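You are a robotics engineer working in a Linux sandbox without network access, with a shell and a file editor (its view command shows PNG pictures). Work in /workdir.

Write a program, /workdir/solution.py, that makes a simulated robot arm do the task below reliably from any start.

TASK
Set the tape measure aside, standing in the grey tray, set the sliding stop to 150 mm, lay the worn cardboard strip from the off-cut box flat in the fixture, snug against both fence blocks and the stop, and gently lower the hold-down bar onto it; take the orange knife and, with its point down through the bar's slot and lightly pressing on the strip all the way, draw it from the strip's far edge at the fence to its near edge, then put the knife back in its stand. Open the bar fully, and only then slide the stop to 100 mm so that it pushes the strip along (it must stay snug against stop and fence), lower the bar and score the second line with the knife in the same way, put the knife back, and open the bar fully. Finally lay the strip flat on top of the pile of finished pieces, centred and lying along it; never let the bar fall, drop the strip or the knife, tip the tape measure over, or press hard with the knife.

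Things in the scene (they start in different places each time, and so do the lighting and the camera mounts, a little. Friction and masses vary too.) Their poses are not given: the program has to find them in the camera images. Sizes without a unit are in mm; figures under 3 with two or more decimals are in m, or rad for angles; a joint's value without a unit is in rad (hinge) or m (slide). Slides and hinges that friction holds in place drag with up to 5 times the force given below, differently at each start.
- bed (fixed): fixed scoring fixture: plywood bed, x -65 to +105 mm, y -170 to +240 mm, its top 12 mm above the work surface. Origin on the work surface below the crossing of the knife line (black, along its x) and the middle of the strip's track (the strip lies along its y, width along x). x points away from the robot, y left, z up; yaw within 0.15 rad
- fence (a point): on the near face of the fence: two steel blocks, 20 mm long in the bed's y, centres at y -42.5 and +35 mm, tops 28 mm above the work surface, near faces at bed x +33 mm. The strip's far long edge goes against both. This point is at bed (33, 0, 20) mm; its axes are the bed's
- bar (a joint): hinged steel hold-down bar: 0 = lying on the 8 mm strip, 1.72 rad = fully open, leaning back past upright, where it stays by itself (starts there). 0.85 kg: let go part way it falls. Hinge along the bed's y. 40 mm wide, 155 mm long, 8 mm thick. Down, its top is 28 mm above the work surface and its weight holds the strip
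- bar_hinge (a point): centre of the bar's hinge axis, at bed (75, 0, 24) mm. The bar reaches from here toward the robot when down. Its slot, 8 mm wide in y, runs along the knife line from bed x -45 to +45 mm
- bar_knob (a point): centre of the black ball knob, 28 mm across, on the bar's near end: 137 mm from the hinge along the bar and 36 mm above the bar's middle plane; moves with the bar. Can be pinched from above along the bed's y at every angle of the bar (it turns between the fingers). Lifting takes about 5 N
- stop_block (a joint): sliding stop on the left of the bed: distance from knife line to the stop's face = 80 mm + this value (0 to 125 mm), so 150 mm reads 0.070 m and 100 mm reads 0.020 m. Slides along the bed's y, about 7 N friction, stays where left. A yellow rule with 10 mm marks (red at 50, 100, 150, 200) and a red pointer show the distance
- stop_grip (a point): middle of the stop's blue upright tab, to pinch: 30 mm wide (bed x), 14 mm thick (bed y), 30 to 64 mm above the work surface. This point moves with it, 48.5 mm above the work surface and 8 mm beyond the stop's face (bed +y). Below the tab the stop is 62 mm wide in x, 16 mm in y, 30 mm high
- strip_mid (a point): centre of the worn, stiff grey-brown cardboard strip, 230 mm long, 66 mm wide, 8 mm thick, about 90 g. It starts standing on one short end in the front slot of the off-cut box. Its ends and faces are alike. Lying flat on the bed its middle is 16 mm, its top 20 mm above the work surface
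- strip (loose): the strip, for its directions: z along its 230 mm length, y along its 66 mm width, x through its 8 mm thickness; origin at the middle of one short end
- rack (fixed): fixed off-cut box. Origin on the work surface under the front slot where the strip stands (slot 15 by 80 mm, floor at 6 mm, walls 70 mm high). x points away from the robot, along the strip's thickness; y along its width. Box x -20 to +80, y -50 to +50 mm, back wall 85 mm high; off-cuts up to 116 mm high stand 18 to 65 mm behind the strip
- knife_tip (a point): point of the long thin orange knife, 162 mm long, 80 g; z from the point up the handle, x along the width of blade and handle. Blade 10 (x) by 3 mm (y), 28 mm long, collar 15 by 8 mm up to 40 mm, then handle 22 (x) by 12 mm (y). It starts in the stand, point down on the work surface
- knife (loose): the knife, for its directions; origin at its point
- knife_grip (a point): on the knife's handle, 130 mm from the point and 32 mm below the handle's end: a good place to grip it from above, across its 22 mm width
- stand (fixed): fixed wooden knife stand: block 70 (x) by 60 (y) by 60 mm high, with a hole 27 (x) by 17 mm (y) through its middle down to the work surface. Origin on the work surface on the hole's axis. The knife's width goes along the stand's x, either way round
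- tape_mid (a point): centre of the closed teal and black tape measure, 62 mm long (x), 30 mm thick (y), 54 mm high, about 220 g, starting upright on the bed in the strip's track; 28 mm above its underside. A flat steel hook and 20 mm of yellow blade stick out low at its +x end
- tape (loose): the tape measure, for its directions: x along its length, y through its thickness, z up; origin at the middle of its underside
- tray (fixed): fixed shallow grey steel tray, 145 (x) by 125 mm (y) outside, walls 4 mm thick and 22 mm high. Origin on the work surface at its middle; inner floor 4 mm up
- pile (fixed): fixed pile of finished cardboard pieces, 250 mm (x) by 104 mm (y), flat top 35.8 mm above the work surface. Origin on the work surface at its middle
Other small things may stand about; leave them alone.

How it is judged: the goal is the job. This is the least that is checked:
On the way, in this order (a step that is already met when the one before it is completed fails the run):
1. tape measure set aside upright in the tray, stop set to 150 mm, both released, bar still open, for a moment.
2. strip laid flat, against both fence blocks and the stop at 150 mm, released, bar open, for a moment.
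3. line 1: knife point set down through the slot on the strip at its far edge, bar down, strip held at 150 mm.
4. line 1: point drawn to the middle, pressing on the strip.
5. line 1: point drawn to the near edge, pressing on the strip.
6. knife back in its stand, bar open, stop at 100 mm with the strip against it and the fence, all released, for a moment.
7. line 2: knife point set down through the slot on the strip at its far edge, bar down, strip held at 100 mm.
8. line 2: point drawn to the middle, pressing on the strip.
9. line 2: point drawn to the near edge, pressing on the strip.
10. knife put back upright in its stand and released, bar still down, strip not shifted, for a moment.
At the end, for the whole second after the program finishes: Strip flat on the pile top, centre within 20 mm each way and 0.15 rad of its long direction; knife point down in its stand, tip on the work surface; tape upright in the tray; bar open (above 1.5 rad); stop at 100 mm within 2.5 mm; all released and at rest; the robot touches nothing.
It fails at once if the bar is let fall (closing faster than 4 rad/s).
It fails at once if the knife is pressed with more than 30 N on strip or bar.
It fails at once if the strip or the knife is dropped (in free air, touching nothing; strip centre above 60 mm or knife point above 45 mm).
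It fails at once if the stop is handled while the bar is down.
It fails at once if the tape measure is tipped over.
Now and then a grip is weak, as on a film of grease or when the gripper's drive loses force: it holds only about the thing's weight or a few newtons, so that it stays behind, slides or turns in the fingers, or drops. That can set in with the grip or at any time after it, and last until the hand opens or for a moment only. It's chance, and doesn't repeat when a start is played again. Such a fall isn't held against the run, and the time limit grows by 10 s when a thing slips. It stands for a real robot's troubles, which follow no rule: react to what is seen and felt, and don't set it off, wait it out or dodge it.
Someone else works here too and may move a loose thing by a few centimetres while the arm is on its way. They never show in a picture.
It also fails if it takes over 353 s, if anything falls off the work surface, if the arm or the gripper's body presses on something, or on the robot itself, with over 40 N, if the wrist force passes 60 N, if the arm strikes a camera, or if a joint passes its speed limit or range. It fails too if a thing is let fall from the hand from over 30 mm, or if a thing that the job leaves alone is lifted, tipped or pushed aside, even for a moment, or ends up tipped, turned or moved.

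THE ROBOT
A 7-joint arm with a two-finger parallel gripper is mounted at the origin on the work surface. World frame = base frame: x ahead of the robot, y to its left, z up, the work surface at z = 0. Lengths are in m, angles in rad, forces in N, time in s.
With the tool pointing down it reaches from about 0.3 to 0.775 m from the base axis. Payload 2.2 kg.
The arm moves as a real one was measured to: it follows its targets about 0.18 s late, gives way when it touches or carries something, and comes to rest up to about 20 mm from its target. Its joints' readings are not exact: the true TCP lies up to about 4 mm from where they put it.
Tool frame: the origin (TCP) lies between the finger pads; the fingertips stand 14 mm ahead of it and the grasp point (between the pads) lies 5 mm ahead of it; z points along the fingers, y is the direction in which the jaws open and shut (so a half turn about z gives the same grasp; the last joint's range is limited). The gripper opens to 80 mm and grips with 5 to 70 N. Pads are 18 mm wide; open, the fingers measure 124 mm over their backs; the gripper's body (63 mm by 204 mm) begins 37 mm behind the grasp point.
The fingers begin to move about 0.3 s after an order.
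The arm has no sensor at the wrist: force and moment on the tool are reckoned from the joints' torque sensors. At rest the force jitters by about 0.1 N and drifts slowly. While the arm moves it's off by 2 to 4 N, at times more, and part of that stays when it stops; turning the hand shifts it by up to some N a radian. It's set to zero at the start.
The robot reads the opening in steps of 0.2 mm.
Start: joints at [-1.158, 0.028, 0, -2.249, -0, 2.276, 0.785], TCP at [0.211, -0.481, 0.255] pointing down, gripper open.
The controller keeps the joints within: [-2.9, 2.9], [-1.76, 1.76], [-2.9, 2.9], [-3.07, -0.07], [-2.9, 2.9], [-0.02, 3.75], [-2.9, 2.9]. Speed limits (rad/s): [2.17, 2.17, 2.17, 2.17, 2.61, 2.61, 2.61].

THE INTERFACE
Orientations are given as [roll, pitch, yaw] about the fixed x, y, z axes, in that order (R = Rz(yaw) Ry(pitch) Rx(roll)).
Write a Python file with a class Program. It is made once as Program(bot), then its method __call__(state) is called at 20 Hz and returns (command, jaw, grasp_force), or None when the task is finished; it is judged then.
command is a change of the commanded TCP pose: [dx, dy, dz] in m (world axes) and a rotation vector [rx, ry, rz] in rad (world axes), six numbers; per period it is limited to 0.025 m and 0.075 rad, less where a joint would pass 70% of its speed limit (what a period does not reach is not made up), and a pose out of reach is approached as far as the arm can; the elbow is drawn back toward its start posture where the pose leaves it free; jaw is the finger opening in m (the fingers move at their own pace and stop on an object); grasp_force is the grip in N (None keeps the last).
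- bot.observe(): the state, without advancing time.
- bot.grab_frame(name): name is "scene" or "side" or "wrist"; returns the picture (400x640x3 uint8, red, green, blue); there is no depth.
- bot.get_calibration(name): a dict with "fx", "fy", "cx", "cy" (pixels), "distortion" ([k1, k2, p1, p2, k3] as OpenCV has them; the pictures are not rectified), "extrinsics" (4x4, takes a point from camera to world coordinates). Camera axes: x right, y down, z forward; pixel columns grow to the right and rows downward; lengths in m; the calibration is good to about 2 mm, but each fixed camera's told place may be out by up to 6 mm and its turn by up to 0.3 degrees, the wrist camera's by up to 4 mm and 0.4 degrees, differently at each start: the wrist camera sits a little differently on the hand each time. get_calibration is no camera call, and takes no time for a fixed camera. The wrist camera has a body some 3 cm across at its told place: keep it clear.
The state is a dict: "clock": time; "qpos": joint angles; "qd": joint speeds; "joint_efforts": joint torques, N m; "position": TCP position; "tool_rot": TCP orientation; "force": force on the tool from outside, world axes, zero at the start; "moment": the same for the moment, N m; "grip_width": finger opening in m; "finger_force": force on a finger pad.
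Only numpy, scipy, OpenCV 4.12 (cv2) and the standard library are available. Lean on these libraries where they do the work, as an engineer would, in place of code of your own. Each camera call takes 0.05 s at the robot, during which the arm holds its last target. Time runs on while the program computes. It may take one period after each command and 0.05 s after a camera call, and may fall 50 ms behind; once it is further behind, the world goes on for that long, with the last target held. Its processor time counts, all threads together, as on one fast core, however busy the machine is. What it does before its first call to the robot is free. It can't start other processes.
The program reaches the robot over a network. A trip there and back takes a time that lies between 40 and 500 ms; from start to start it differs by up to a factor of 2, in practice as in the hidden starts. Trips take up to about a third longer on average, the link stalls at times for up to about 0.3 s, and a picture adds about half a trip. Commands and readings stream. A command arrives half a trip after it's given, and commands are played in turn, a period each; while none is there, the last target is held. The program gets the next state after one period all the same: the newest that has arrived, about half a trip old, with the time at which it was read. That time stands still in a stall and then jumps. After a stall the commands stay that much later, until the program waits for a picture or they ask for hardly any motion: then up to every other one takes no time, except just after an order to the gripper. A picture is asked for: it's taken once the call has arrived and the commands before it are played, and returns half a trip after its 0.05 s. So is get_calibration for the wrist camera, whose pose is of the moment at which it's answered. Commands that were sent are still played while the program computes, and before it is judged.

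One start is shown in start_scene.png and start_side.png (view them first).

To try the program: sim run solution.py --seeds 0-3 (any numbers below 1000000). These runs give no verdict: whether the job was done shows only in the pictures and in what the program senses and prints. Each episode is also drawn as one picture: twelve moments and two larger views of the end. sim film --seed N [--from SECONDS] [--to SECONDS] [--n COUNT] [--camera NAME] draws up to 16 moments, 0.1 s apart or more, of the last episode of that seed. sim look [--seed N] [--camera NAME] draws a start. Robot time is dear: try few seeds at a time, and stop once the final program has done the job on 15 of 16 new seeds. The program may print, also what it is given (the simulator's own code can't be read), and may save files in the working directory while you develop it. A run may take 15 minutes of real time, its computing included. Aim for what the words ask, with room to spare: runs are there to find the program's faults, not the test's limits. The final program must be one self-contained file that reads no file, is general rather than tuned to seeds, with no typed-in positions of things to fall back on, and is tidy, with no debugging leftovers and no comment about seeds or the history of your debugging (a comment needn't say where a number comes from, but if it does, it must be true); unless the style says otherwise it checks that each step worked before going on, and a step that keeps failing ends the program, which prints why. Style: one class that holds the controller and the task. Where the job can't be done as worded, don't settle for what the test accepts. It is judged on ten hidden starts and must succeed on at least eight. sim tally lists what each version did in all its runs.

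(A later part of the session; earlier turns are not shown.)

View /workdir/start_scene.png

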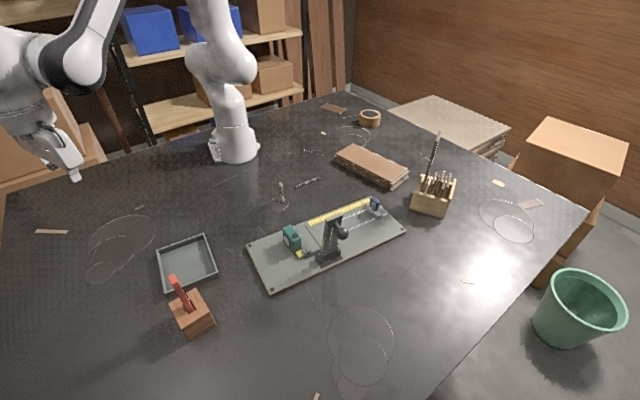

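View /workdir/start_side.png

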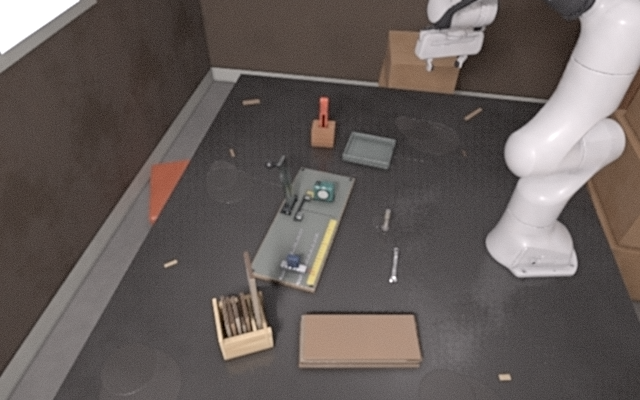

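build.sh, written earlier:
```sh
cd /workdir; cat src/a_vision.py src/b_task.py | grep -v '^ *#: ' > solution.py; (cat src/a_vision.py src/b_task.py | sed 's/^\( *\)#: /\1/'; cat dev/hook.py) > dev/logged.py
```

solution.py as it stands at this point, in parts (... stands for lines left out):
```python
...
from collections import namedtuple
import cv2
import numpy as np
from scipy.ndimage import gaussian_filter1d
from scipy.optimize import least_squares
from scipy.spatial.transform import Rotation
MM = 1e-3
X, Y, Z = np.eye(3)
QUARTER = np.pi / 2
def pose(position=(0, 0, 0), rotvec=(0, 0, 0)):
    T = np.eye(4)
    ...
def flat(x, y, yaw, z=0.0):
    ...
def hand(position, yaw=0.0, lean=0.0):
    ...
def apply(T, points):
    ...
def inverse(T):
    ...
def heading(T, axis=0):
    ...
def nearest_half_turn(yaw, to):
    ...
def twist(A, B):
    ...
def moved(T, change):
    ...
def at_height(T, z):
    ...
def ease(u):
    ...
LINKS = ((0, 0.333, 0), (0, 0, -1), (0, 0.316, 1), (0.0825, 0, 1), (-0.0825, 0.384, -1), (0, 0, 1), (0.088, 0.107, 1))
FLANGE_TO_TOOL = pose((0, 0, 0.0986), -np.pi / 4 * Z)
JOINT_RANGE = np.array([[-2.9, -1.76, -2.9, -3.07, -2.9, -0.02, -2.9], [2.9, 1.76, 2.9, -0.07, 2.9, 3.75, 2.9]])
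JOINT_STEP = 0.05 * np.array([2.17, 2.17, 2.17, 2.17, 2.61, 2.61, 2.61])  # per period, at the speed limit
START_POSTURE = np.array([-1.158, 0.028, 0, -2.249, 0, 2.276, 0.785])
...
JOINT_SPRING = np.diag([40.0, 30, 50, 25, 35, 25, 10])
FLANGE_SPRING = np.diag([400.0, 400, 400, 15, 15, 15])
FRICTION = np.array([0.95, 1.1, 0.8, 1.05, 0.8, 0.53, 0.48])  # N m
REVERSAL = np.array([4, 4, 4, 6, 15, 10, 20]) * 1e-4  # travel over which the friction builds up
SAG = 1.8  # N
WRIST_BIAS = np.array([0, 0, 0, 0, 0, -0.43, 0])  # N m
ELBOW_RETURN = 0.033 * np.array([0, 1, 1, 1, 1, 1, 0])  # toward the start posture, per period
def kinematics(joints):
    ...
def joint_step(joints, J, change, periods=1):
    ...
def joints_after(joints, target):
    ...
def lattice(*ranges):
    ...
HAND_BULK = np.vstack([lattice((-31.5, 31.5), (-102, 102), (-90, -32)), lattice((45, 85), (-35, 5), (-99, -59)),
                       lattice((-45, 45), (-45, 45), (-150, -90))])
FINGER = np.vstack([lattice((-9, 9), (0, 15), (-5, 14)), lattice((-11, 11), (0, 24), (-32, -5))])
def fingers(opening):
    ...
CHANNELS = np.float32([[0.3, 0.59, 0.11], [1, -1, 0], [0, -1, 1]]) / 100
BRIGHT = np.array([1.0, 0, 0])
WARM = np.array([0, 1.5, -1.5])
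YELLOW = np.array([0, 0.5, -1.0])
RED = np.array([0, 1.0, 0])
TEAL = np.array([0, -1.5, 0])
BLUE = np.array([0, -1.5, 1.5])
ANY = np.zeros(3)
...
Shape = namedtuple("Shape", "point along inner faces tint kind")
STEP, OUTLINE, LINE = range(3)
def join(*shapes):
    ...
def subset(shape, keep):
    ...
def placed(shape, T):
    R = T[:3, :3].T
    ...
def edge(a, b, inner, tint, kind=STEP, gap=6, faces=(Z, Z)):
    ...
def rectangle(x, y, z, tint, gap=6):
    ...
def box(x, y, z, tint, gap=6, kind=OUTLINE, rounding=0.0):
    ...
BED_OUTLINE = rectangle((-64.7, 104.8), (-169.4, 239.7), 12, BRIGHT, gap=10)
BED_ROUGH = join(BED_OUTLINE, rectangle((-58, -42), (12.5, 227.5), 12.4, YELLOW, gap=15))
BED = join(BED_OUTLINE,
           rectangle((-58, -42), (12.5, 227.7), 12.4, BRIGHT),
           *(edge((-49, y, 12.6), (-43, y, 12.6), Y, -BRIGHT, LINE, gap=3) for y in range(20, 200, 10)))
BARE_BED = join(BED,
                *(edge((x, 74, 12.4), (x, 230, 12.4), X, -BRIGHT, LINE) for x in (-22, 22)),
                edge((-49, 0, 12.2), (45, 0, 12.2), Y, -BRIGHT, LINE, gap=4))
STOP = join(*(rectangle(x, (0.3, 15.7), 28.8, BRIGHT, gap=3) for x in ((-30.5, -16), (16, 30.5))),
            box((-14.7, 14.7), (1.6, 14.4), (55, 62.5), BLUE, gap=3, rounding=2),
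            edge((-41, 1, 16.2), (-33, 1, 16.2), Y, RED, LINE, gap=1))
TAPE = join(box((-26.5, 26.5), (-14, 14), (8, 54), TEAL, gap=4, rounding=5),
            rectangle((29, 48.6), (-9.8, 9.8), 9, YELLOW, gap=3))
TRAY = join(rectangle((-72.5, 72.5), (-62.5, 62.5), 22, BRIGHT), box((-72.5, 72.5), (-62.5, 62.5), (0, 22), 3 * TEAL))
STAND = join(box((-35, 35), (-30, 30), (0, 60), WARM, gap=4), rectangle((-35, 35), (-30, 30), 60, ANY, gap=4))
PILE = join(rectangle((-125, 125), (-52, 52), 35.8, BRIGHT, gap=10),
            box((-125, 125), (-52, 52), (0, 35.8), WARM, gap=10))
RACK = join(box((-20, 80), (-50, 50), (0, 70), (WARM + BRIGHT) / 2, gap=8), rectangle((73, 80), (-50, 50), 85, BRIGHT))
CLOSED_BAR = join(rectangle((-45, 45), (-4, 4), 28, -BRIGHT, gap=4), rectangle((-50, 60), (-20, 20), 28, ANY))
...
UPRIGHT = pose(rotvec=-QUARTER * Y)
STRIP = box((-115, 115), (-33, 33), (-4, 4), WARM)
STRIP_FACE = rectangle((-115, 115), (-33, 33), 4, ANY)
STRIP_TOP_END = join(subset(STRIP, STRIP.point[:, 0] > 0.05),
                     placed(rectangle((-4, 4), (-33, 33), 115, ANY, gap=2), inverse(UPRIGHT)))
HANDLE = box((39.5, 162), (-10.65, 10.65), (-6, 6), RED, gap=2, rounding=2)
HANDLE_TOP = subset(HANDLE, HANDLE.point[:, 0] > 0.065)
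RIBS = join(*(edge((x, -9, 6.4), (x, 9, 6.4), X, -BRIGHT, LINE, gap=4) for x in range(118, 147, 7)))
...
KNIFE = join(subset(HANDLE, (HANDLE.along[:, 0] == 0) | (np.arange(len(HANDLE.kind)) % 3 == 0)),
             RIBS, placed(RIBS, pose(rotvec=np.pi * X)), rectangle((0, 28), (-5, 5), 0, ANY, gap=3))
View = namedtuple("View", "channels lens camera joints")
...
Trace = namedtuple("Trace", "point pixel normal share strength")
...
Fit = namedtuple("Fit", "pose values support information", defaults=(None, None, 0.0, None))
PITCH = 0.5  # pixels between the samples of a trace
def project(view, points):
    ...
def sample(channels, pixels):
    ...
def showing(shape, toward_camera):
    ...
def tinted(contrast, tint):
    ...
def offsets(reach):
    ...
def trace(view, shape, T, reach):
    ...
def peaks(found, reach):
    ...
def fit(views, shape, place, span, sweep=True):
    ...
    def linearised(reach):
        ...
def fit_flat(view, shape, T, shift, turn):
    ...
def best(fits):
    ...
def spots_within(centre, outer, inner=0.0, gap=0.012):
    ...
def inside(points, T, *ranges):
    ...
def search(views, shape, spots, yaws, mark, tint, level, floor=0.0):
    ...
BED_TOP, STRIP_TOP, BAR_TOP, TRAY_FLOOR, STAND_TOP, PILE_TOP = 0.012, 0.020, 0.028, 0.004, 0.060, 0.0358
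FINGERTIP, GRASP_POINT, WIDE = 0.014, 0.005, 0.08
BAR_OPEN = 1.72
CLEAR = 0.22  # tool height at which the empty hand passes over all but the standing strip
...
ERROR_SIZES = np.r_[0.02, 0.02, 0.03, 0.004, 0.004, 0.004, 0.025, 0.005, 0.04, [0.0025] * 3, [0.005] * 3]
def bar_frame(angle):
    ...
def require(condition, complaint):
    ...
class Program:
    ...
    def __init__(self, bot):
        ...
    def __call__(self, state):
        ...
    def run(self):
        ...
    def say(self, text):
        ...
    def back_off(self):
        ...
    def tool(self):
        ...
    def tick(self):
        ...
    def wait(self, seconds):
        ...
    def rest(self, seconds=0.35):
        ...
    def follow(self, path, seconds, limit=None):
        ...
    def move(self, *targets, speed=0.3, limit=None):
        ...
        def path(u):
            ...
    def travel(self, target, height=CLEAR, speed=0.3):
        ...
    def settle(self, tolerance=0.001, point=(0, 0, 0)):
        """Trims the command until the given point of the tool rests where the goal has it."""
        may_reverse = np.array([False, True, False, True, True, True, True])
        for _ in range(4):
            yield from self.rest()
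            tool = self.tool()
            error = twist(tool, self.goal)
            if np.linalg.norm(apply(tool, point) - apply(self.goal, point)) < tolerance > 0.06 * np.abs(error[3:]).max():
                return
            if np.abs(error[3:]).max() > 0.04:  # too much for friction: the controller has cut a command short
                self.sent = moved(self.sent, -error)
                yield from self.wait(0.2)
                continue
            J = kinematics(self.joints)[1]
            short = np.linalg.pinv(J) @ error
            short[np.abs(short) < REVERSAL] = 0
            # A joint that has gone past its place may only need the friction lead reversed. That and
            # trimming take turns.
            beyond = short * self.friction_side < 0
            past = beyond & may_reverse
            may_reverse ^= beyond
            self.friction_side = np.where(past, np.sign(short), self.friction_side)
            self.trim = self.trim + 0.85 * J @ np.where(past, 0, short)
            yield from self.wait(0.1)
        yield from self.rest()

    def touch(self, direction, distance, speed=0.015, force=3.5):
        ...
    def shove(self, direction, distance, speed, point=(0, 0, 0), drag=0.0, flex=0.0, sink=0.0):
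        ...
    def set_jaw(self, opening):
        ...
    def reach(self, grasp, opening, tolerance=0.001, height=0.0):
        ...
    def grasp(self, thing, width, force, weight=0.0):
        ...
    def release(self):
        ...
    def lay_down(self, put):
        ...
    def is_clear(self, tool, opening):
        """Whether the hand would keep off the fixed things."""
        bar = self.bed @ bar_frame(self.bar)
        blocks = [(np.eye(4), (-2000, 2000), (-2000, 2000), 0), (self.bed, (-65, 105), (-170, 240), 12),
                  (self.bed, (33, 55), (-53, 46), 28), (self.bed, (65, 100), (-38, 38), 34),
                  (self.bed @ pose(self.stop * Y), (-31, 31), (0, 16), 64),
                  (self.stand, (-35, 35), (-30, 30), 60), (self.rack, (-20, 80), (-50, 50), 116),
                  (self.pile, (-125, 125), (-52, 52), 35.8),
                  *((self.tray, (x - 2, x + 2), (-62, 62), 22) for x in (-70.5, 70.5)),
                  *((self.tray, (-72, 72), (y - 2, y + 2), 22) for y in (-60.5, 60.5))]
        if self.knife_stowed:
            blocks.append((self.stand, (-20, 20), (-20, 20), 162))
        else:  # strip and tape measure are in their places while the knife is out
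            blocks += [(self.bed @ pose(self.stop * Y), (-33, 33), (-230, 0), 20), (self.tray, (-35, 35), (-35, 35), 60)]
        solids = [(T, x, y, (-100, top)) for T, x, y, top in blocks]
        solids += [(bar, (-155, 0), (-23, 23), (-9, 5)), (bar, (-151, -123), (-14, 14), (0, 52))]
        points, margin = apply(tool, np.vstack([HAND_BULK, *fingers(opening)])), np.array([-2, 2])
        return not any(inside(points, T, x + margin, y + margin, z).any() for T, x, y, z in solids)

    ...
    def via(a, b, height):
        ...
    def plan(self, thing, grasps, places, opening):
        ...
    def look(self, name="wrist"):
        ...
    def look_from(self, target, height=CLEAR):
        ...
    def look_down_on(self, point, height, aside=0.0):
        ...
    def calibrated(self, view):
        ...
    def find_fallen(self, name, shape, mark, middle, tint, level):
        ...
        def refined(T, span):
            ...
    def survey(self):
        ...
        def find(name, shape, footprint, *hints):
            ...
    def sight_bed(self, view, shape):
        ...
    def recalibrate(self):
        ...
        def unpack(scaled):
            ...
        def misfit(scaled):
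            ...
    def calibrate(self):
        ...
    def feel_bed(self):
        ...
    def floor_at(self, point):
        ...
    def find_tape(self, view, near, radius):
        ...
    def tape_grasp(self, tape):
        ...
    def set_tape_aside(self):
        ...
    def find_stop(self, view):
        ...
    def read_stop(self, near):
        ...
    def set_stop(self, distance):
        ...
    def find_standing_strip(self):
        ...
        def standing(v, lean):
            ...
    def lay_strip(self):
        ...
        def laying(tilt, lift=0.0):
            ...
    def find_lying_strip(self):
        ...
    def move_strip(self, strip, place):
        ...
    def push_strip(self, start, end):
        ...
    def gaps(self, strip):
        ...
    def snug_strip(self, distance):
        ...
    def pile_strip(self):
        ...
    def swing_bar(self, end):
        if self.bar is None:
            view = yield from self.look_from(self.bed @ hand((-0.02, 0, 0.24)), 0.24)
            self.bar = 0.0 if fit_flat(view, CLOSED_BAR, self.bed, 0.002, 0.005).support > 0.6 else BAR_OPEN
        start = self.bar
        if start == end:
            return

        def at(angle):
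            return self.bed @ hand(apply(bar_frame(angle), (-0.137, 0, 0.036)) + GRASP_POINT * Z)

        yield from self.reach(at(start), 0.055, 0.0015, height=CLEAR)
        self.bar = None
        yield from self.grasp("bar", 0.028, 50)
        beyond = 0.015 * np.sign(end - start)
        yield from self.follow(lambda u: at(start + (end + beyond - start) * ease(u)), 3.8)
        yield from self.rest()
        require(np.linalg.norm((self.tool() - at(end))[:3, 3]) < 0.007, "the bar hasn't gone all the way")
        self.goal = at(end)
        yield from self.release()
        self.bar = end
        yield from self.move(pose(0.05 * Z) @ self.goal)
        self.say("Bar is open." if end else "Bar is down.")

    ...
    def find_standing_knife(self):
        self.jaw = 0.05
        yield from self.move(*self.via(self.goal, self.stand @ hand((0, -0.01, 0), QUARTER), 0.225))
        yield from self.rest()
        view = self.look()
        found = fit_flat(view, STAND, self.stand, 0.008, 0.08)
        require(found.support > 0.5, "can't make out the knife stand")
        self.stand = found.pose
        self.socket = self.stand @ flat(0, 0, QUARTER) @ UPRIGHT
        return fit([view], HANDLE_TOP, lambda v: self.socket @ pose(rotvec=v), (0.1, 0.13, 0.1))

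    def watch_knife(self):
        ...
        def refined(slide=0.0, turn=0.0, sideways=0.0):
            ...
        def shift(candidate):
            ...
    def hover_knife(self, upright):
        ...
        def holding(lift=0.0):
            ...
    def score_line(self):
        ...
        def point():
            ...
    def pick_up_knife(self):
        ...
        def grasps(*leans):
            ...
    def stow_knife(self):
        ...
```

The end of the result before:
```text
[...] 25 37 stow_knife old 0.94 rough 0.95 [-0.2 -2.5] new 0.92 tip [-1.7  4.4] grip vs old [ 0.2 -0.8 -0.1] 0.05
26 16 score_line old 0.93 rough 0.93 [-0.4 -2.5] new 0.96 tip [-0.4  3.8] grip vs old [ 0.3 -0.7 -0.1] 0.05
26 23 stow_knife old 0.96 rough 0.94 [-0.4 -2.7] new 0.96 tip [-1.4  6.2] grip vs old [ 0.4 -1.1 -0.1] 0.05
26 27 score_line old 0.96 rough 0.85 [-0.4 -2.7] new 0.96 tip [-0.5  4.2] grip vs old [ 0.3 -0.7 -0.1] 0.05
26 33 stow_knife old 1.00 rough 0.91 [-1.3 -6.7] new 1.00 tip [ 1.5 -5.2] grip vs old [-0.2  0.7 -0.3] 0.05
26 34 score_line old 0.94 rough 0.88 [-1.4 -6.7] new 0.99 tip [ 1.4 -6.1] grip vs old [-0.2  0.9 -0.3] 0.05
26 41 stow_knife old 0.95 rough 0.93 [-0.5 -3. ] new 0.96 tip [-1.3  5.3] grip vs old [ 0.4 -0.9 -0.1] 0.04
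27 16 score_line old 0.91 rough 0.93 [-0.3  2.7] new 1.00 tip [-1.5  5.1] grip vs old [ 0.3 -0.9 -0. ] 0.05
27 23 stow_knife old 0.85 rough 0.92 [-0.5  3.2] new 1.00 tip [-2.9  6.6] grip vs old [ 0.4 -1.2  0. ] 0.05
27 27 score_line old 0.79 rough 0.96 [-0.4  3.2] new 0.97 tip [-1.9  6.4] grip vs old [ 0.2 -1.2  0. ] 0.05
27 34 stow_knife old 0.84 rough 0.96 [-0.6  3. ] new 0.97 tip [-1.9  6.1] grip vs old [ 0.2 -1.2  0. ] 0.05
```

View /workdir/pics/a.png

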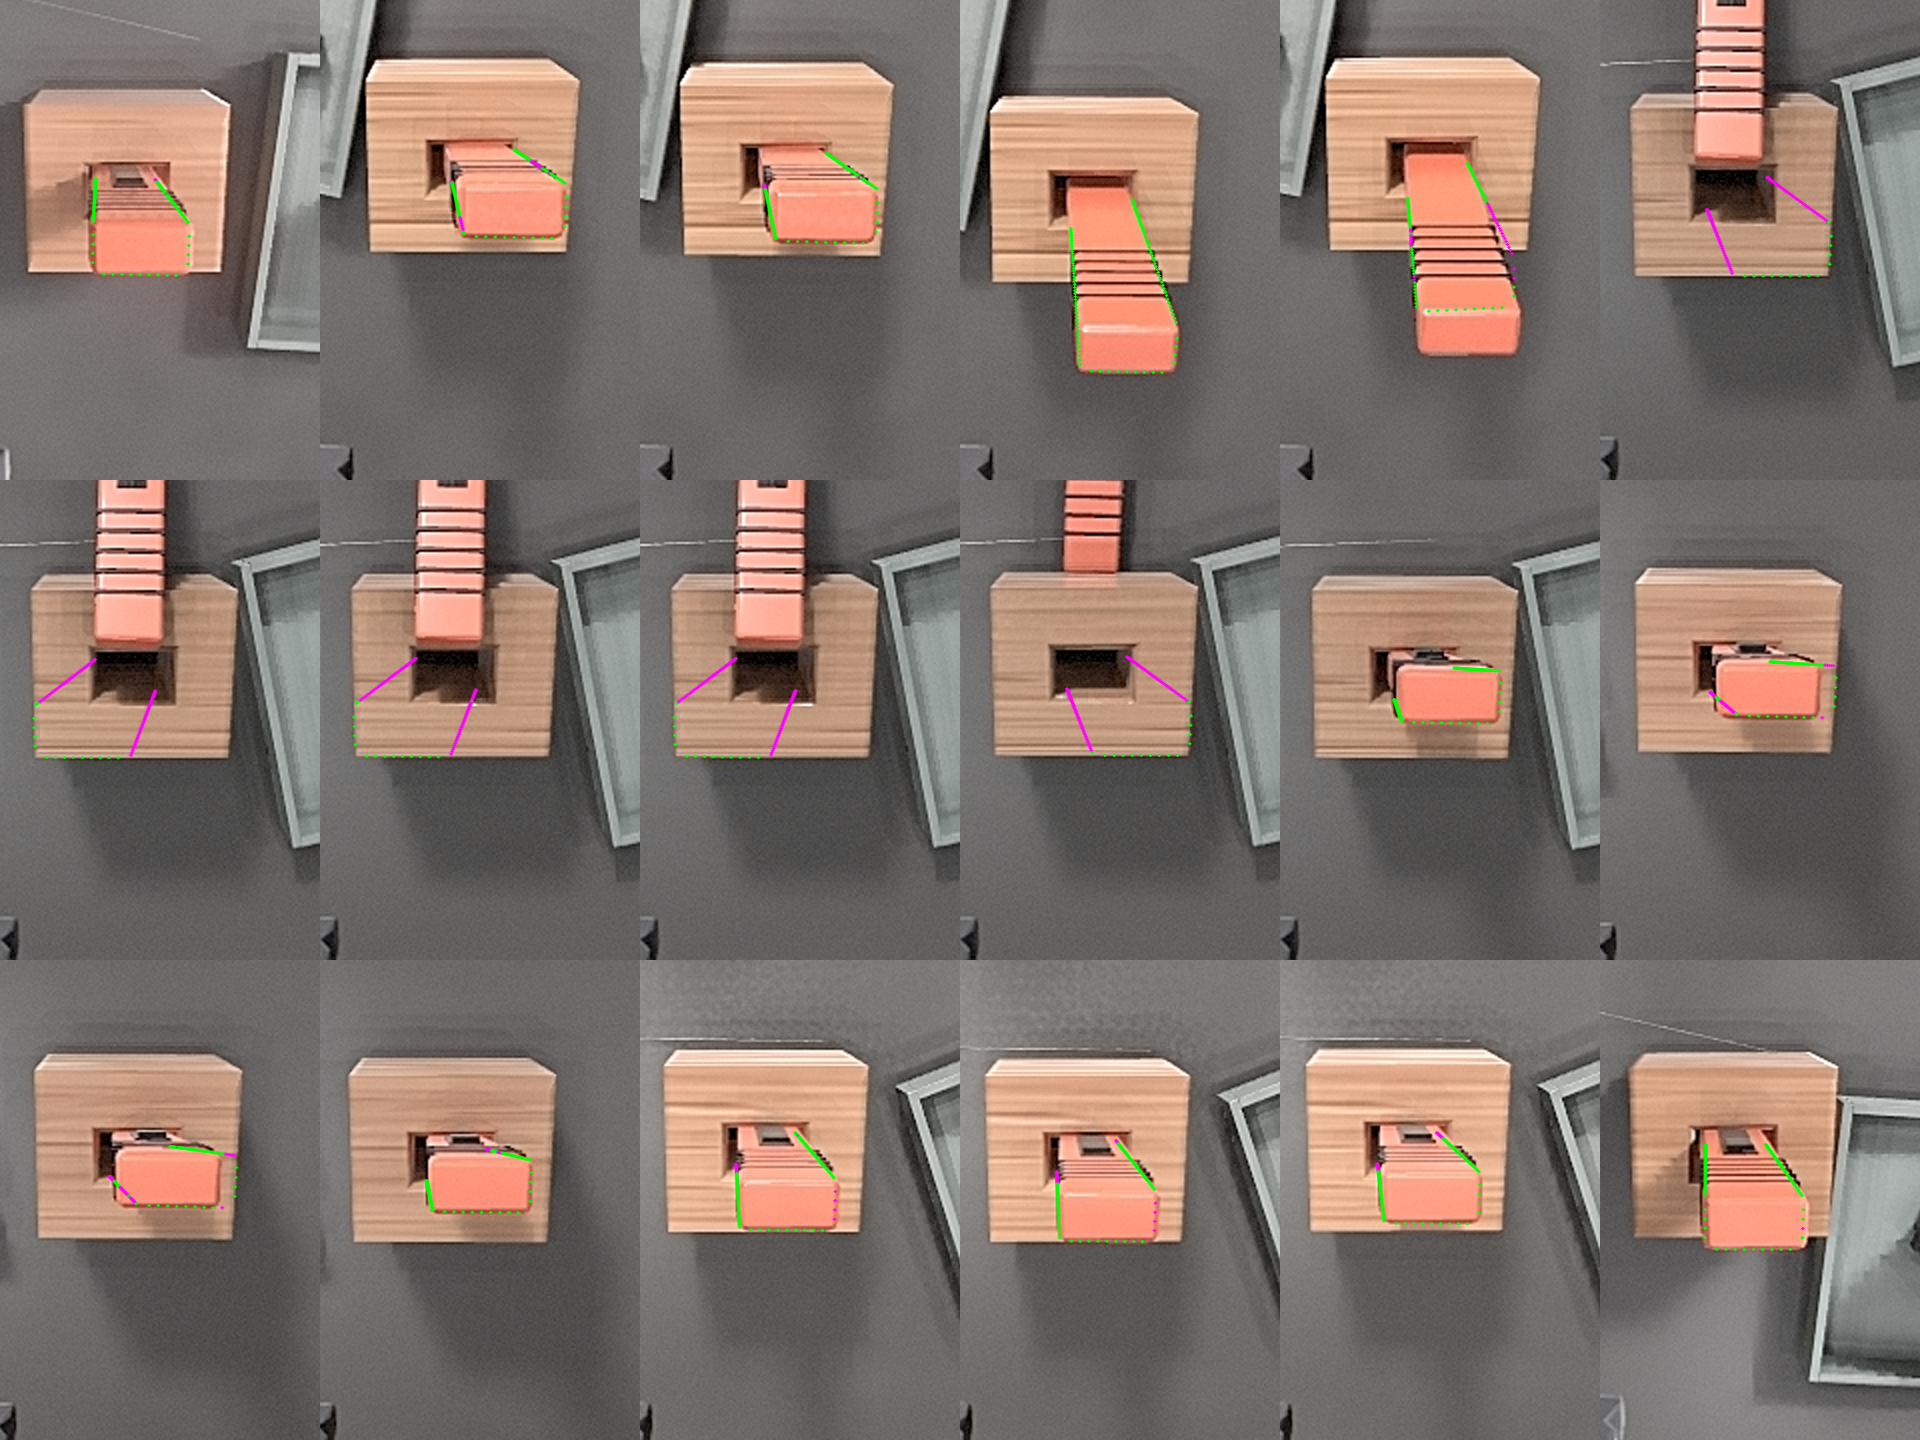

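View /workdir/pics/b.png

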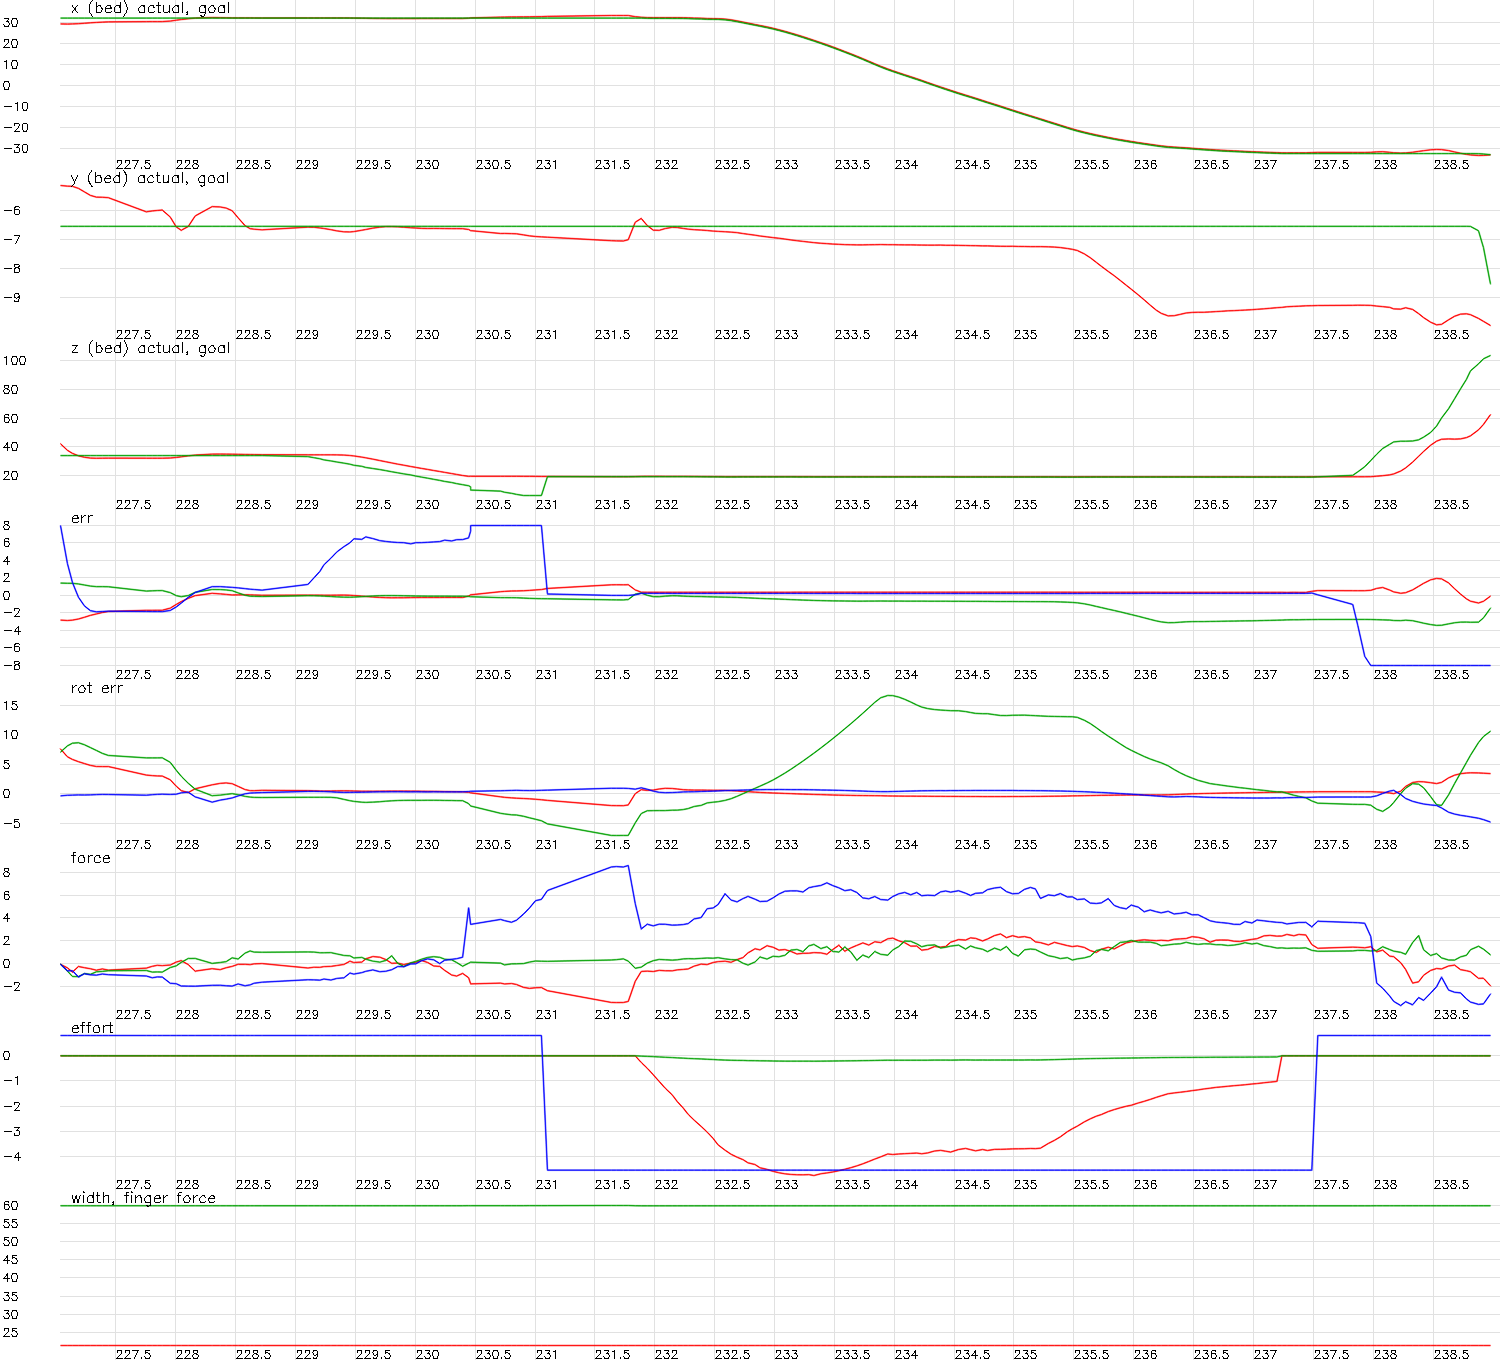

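```bash
cd /workdir && python3 - <<'E'
p='src/b_task.py'; s=open(p).read()
s=s.replace("self.stand @ hand((0, -0.01, 0), QUARTER), 0.225))","self.stand @ hand((0, 0.012, 0), QUARTER), 0.225))")
s=s.replace('''        return fit([view], HANDLE_TOP, lambda v: self.socket @ pose(rotvec=v), (0.1, 0.13, 0.1))
''','''
        def leaning(pivot, lean):
            return fit([view], HANDLE_TOP, lambda v: self.socket @ pose(pivot, v + lean) @ pose(-pivot), [0.1] * 3)

        # It leans about its point, or about the hole's rim if the point has slid aside.
        return best(leaning(height * X, a * Y + b * Z) for height in (0, 0.045) for a in (-0.1, 0.1) for b in (-0.06, 0.06))
''')
open(p,'w').write(s)
E
sh dev/build.sh; awk 'length>120{print FILENAME": "FNR": "length}' solution.py; python3 -m pyflakes solution.py 2>&1 | head; python3 - <<'E'
import re,ast
s=open('/workdir/solution.py').read(); t=ast.parse(s)
names=[n.id for n in ast.walk(t) if isinstance(n,ast.Name)]+[n.attr for n in ast.walk(t) if isinstance(n,ast.Attribute)]
from collections import Counter
c=Counter(names)
print('once',[k for k,v in c.items() if v==1 and re.search(r'(^|\W)'+k+r'\b[^\n(]*=',s) and (k.isupper() or 'self.'+k in s)])
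print('unused defs',[n.name for n in ast.walk(t) if isinstance(n,ast.FunctionDef) and c[n.name]==0])
E
grep -n "#" solution.py | grep -v "^[0-9]*:# ---" | head -60; cat dev/build.sh
```

```text
solution.py: 556: 121
solution.py: 674: 121
solution.py: 1105: 124
once ['INTER_LINEAR']
unused defs ['__init__', '__call__']
77:# Modified Denavit-Hartenberg rows: a, d, and the twist in quarter turns.
81:JOINT_STEP = 0.05 * np.array([2.17, 2.17, 2.17, 2.17, 2.61, 2.61, 2.61])  # per period, at the speed limit
83:# The arm follows its target as if on springs, with dry friction in each joint and a little sag.
86:FRICTION = np.array([0.95, 1.1, 0.8, 1.05, 0.8, 0.53, 0.48])  # N m
87:REVERSAL = np.array([4, 4, 4, 6, 15, 10, 20]) * 1e-4  # travel over which the friction builds up
88:SAG = 1.8  # N
89:WRIST_BIAS = np.array([0, 0, 0, 0, 0, -0.43, 0])  # N m
90:ELBOW_RETURN = 0.033 * np.array([0, 1, 1, 1, 1, 1, 0])  # toward the start posture, per period
130:# In the tool frame: the gripper's body, the camera and the wrist; and one finger, closed.
142:# A tint weighs a picture's three channels: brightness, red less green, and blue less green.
152:# Points on edges. along: to the next point. inner: toward the side that has more of the tint.
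153:# faces: normals of the two faces that meet there. kind: a STEP shows if either face does, an
154:# OUTLINE if just one does; a LINE is a thin stripe.
215:# Strip and knife are drawn lying down: x along the length, y across the width. The strip's origin
216:# is its middle, the knife's its point. UPRIGHT stands them up.
225:# The long sides are thinned out, since it's the edges across that tell how far the knife has slid.
233:# The strength of a shape's visible edges, across their expected place in a view.
235:# support: the share of the visible edges that was found where the fit puts them.
237:PITCH = 0.5  # pixels between the samples of a trace
318:        # Every combination on a grid is scored, so that the nearest edge isn't taken for the right one.
399:CLEAR = 0.22  # tool height at which the empty hand passes over all but the standing strip
400:# Expected size of the errors: bed pose (x, y, yaw), readings of joints 2 to 7, camera mount.
420:        self.joints = self.state["qpos"].copy()  # where the joints should be
434:        self.socket = None  # the knife's pose when it is put into the stand
476:    # ------------------------------------------------------------ control
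558:            if np.abs(error[3:]).max() > 0.04:  # too much for friction: the controller has cut a command short
565:            # A joint that has gone past its place may only need the friction lead reversed. That and
566:            # trimming take turns.
659:    # ------------------------------------------------------------ planning
673:        else:  # strip and tape measure are in their places while the knife is out
706:    # ------------------------------------------------------------ looking
844:    # ------------------------------------------------------------ tape measure
879:            # Closing on it off centre would tip it, so a last look makes sure it hasn't been moved.
899:    # ------------------------------------------------------------ stop
920:            # It jerks as it starts to slide, so a short way gets a run-up.
931:    # ------------------------------------------------------------ strip
955:        depth = 0.018  # of the strip between the pads; it pivots about the middle of that
961:            # The hand leans with the strip at first; later the strip turns between the pads.
970:        arm += self.goal[2, 3] - laying(0)[2, 3]  # it may have slid in the fingers
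1028:            if to_stop < -0.001:  # the strip has pushed the stop back
1034:            # The fingertips reach 9 mm from the tool's axis along the strip and 14.5 mm across it.
1035:            # Each push aims a little past the contact, toward the stop too weakly to move that.
1063:    # ------------------------------------------------------------ bar
1089:    # ------------------------------------------------------------ knife
1104:        # It leans about its point, or about the hole's rim if the point has slid aside.
1113:            # One picture hardly tells a sideways shift from a slide, so that is only allowed after a slip.
1186:            # The camera is on the side of the point, from where it can watch the blade.
1195:            knife = knife @ pose(rotvec=-np.arctan2(knife[2, 1], knife[2, 2]) * X)  # the fingers will level it
1229:            # It has landed on the rim of the hole, so it's lifted and tried a little to the side.
cd /workdir; cat src/a_vision.py src/b_task.py | grep -v '^ *#: ' > solution.py; (cat src/a_vision.py src/b_task.py | sed 's/^\( *\)#: /\1/'; cat dev/hook.py) > dev/logged.py
```

```bash
cd /workdir && python3 - <<'E'
p='src/b_task.py'; s=open(p).read()
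s=s.replace('''            if np.linalg.norm(apply(tool, point) - apply(self.goal, point)) < tolerance > 0.06 * np.abs(error[3:]).max():
                return
            if np.abs(error[3:]).max() > 0.04:  # too''','''            turn = np.abs(error[3:]).max()
            if max(np.linalg.norm(apply(tool, point) - apply(self.goal, point)), 0.06 * turn) < tolerance:
                return
            if turn > 0.04:  # too''')
s=s.replace('''            blocks += [(self.bed @ pose(self.stop * Y), (-33, 33), (-230, 0), 20), (self.tray, (-35, 35), (-35, 35), 60)]''','''            blocks += [(self.bed @ pose(self.stop * Y), (-33, 33), (-230, 0), 20),
                       (self.tray, (-35, 35), (-35, 35), 60)]''')
s=s.replace('''        return best(leaning(height * X, a * Y + b * Z) for height in (0, 0.045) for a in (-0.1, 0.1) for b in (-0.06, 0.06))''','''        return best(leaning(height * X, a * Y + b * Z)
                    for height in (0, 0.045) for a in (-0.1, 0.1) for b in (-0.06, 0.06))''')
s=s.replace('''        start = self.bar
        if start == end:
            return
''','''        start = self.bar
        if start == end:
            self.say("Bar is seen to be where it should be.")
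            return
''')
open(p,'w').write(s)
E
sh dev/build.sh; awk 'length>120{print FILENAME": "FNR": "length}' solution.py; md5sum solution.py; sim run solution.py --seeds 100-103
```

```text
e34b6cc2008195cdd04b109c7982d04e  solution.py
seed 100: ran (253.99 s, 3.19 s of it while the program computed)
  peaks (forces smoothed over 0.04 s; joint_speed as a share of its limit): {'wrist_N': 13.34, 'joint_speed': 0.61}
  printed:
     33 s  Tape measure stands in the tray, 2 mm from its middle.
     51 s  Stop at 151.0 mm, moved with 12 N.
     88 s  Strip lies -0.3 mm from the fence, 0.9 mm from the stop.
    100 s  Bar is down.
    124 s  Scored from 33.1 to -32.3 mm with 3 to 7 N.
    138 s  Knife is back in its stand.
    149 s  Bar is open.
    164 s  Stop at 100.6 mm, moved with 12 N.
    169 s  Strip lies -0.2 mm from the fence, 0.4 mm from the stop.
    181 s  Bar is down.
    204 s  Scored from 32.2 to -33.4 mm with 4 to 8 N.
    218 s  Knife is back in its stand.
    230 s  Bar is open.
    253 s  Strip lies on the pile, 2 mm and 0.00 rad from its middle.
    253 s  Done.
seed 101: ran (258.19 s, 3.02 s of it while the program computed)
  peaks (forces smoothed over 0.04 s; joint_speed as a share of its limit): {'wrist_N': 13.26, 'joint_speed': 0.61}
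  printed:
     33 s  Tape measure stands in the tray, 11 mm from its middle.
     52 s  Stop at 150.7 mm, moved with 12 N.
     90 s  Strip lies -0.1 mm from the fence, 0.9 mm from the stop.
    102 s  Bar is down.
    126 s  Scored from 32.6 to -32.1 mm with 6 to 8 N.
    140 s  Knife is back in its stand.
    152 s  Bar is open.
    167 s  Stop at 100.2 mm, moved with 12 N.
    171 s  Strip lies -0.1 mm from the fence, 0.5 mm from the stop.
    184 s  Bar is down.
    208 s  Scored from 32.2 to -32.1 mm with 3 to 6 N.
    223 s  Knife is back in its stand.
    234 s  Bar is open.
    257 s  Strip lies on the pile, 2 mm and 0.00 rad from its middle.
    257 s  Done.
seed 102: ran (249.1 s, 2.88 s of it while the program computed)
  peaks (forces smoothed over 0.04 s; joint_speed as a share of its limit): {'wrist_N': 13.79, 'joint_speed': 0.61}
  printed:
     32 s  Tape measure stands in the tray, 2 mm from its middle.
     51 s  Stop at 150.7 mm, moved with 12 N.
     87 s  Strip lies -0.2 mm from the fence, 1.3 mm from the stop.
     99 s  Bar is down.
    122 s  Scored from 32.7 to -32.1 mm with 5 to 9 N.
    135 s  Knife is back in its stand.
    147 s  Bar is open.
    162 s  Stop at 100.3 mm, moved with 12 N.
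    166 s  Strip lies 0.0 mm from the fence, 0.5 mm from the stop.
    179 s  Bar is down.
    200 s  Scored from 32.6 to -33.2 mm with 3 to 9 N.
    214 s  Knife is back in its stand.
    226 s  Bar is open.
    248 s  Strip lies on the pile, 5 mm and 0.01 rad from its middle.
    248 s  Done.
seed 103: ran (260.76 s, 2.98 s of it while the program computed)
  peaks (forces smoothed over 0.04 s; joint_speed as a share of its limit): {'wrist_N': 14.94, 'joint_speed': 0.61}
  printed:
     32 s  Tape measure stands in the tray, 2 mm from its middle.
     54 s  Stop at 150.3 mm, moved with 12 N.
     91 s  Strip lies -0.1 mm from the fence, 0.7 mm from the stop.
    104 s  Bar is down.
    128 s  Scored from 33.0 to -31.9 mm with 3 to 8 N.
    142 s  Knife is back in its stand.
    153 s  Bar is open.
    168 s  Stop at 100.4 mm, moved with 11 N.
    173 s  Strip lies 0.0 mm from the fence, 0.4 mm from the stop.
    185 s  Bar is down.
    209 s  Scored from 32.2 to -31.9 mm with 4 to 7 N.
    223 s  Knife is back in its stand.
    234 s  Bar is open.
    259 s  Strip lies on the pile, 2 mm and 0.00 rad from its middle.
    259 s  Done.
seed 100 drawn, picture: /workdir/pics/film_50_100.png
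seed 101 drawn, picture: /workdir/pics/film_50_101.png
seed 102 drawn, picture: /workdir/pics/film_50_102.png
seed 103 drawn, picture: /workdir/pics/film_50_103.png
4 run
```

View /workdir/pics/film_50_101.png

```bash
cd /workdir && sim film --seed 102 --from 60 --to 124 --n 16 --camera side
```

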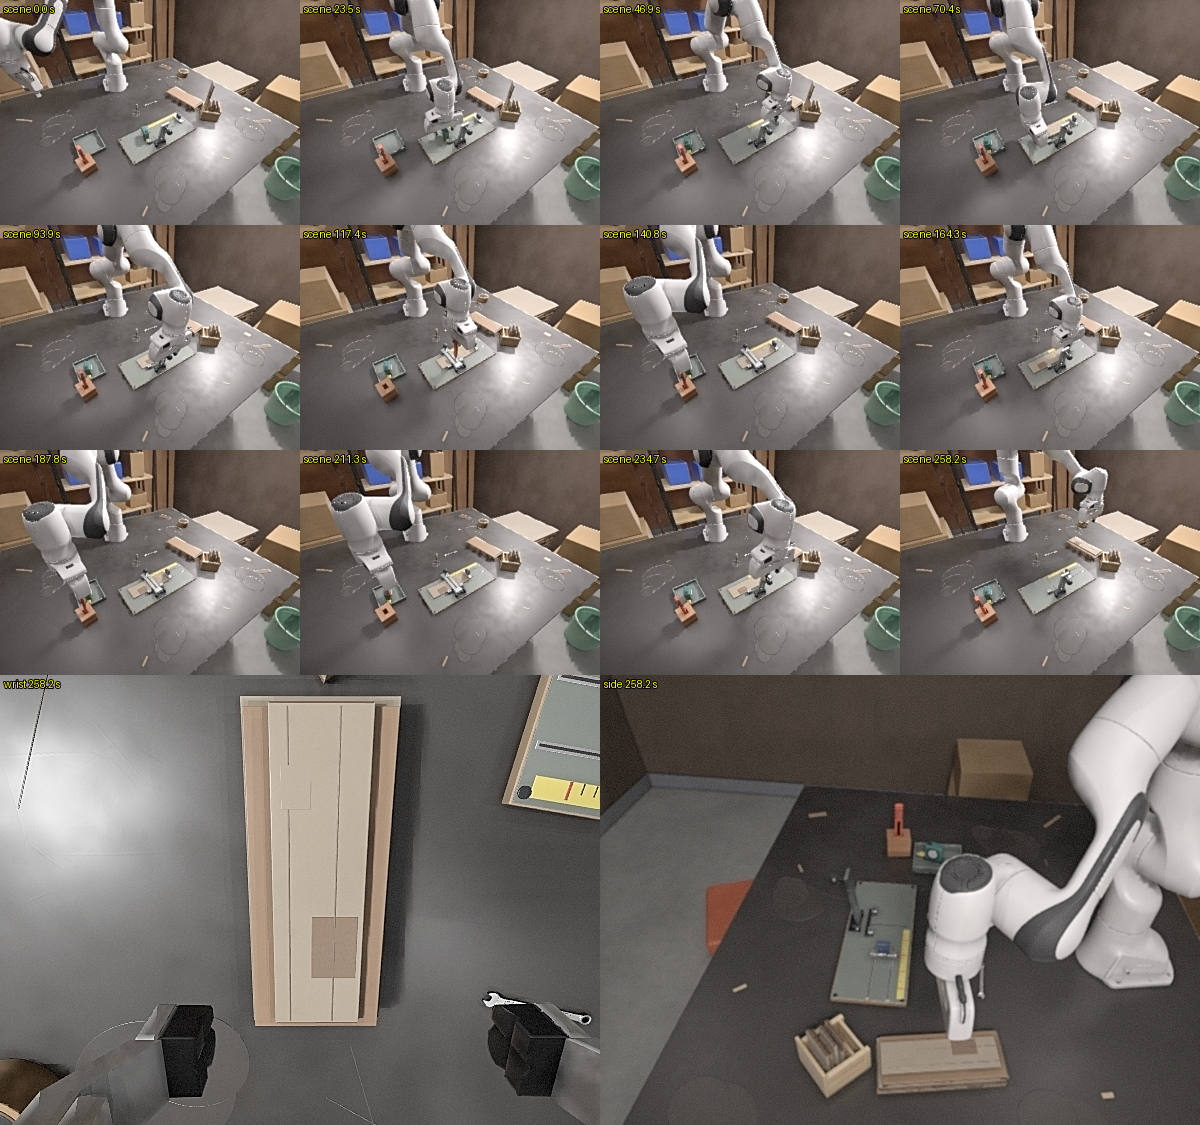

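```text
picture: /workdir/pics/part_1_102.png
```

View /workdir/pics/part_1_102.png

```bash
cd /workdir && md5sum solution.py; sim run solution.py --seeds 104-107
```

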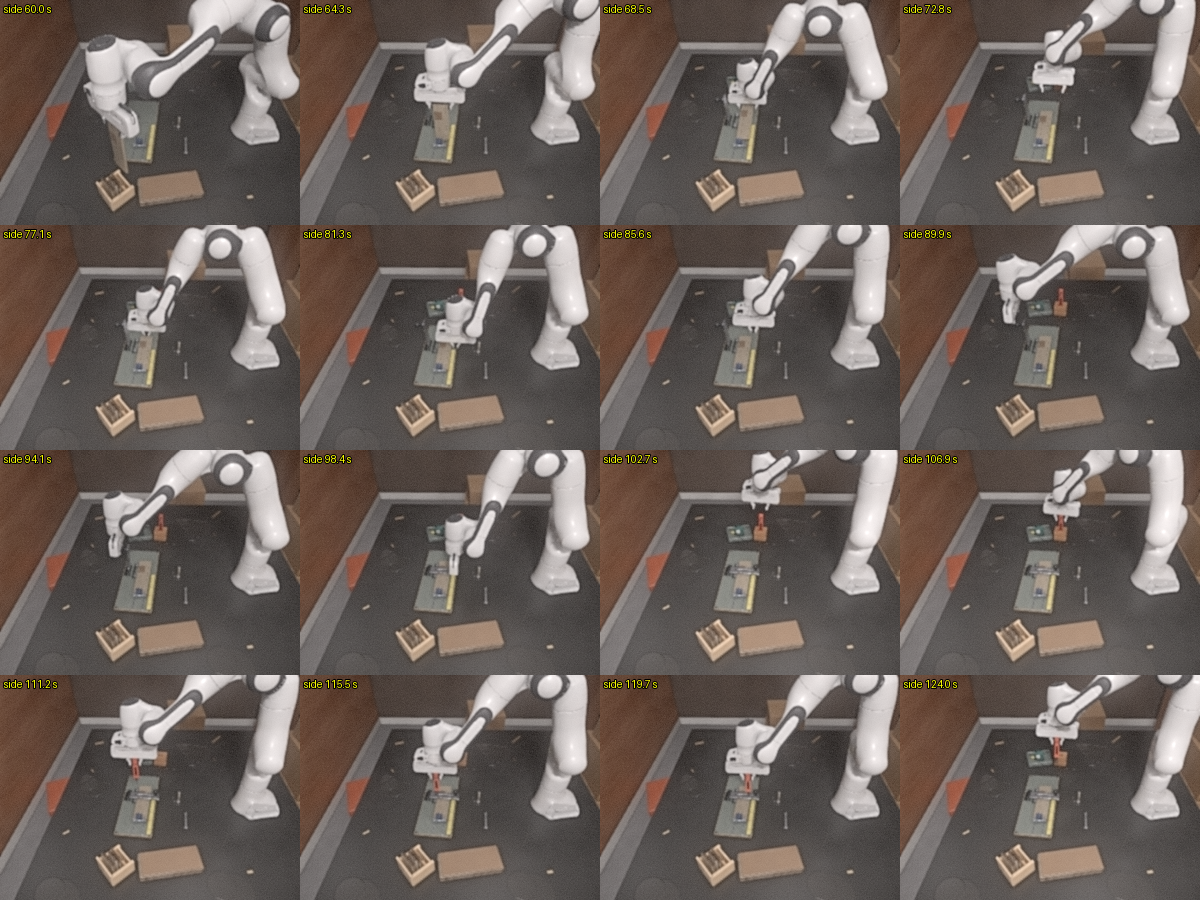

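```text
e34b6cc2008195cdd04b109c7982d04e  solution.py
seed 104: ran (289.53 s, 3.62 s of it while the program computed)
  peaks (forces smoothed over 0.04 s; joint_speed as a share of its limit): {'wrist_N': 12.78, 'joint_speed': 0.61}
  printed:
     33 s  Tape measure stands in the tray, 1 mm from its middle.
     52 s  Stop at 150.8 mm, moved with 12 N.
     90 s  Strip lies -0.2 mm from the fence, 1.1 mm from the stop.
    102 s  Bar is down.
    120 s  Trouble in score_line: the knife isn't on the strip's far edge.
    136 s  Knife is back in its stand.
    158 s  Scored from 31.7 to -32.4 mm with 5 to 10 N.
    172 s  Knife is back in its stand.
    184 s  Bar is open.
    199 s  Stop at 100.5 mm, moved with 12 N.
    203 s  Strip lies 0.0 mm from the fence, 0.5 mm from the stop.
    216 s  Bar is down.
    240 s  Scored from 32.1 to -32.3 mm with 4 to 7 N.
    254 s  Knife is back in its stand.
    266 s  Bar is open.
    288 s  Strip lies on the pile, 1 mm and 0.00 rad from its middle.
    288 s  Done.
seed 105: ran (259.64 s, 2.9 s of it while the program computed)
  peaks (forces smoothed over 0.04 s; joint_speed as a share of its limit): {'wrist_N': 14.25, 'joint_speed': 0.61}
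  printed:
     33 s  Tape measure stands in the tray, 2 mm from its middle.
     53 s  Stop at 150.8 mm, moved with 12 N.
     91 s  Strip lies -0.2 mm from the fence, 0.6 mm from the stop.
    103 s  Bar is down.
    127 s  Scored from 32.4 to -32.0 mm with 3 to 8 N.
    141 s  Knife is back in its stand.
    154 s  Bar is open.
    168 s  Stop at 100.5 mm, moved with 12 N.
    173 s  Strip lies -0.1 mm from the fence, 0.5 mm from the stop.
    185 s  Bar is down.
    209 s  Scored from 32.6 to -32.6 mm with 5 to 9 N.
    223 s  Knife is back in its stand.
    235 s  Bar is open.
    258 s  Strip lies on the pile, 2 mm and 0.00 rad from its middle.
    258 s  Done.
seed 106: ran (255.48 s, 3.27 s of it while the program computed)
  peaks (forces smoothed over 0.04 s; joint_speed as a share of its limit): {'wrist_N': 13.16, 'joint_speed': 0.61}
  printed:
     32 s  Tape measure stands in the tray, 1 mm from its middle.
     52 s  Stop at 150.8 mm, moved with 12 N.
     89 s  Strip lies -0.3 mm from the fence, 0.8 mm from the stop.
    101 s  Bar is down.
    124 s  Scored from 32.2 to -32.1 mm with 5 to 8 N.
    138 s  Knife is back in its stand.
    150 s  Bar is open.
    165 s  Stop at 100.5 mm, moved with 12 N.
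    169 s  Strip lies -0.2 mm from the fence, 0.4 mm from the stop.
    181 s  Bar is down.
    204 s  Scored from 32.6 to -32.3 mm with 2 to 7 N.
    218 s  Knife is back in its stand.
    229 s  Bar is open.
    254 s  Strip lies on the pile, 5 mm and 0.00 rad from its middle.
    254 s  Done.
seed 107: ran (260.71 s, 2.84 s of it while the program computed)
  peaks (forces smoothed over 0.04 s; joint_speed as a share of its limit): {'wrist_N': 15.16, 'joint_speed': 0.61}
  printed:
     32 s  Tape measure stands in the tray, 2 mm from its middle.
     52 s  Stop at 150.8 mm, moved with 12 N.
     89 s  Strip lies -0.3 mm from the fence, 1.1 mm from the stop.
     99 s  Trouble in swing_bar: the bar hasn't gone all the way.
    104 s  Bar is seen to be where it should be.
    126 s  Scored from 32.5 to -32.3 mm with 5 to 9 N.
    141 s  Knife is back in its stand.
    153 s  Bar is open.
    168 s  Stop at 100.4 mm, moved with 12 N.
    172 s  Strip lies -0.1 mm from the fence, 0.5 mm from the stop.
    185 s  Bar is down.
    208 s  Scored from 32.3 to -32.3 mm with 6 to 9 N.
    223 s  Knife is back in its stand.
    234 s  Bar is open.
    259 s  Strip lies on the pile, 2 mm and 0.00 rad from its middle.
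    259 s  Done.
seed 104 drawn, picture: /workdir/pics/film_54_104.png
seed 105 drawn, picture: /workdir/pics/film_54_105.png
seed 106 drawn, picture: /workdir/pics/film_54_106.png
seed 107 drawn, picture: /workdir/pics/film_54_107.png
4 run
```

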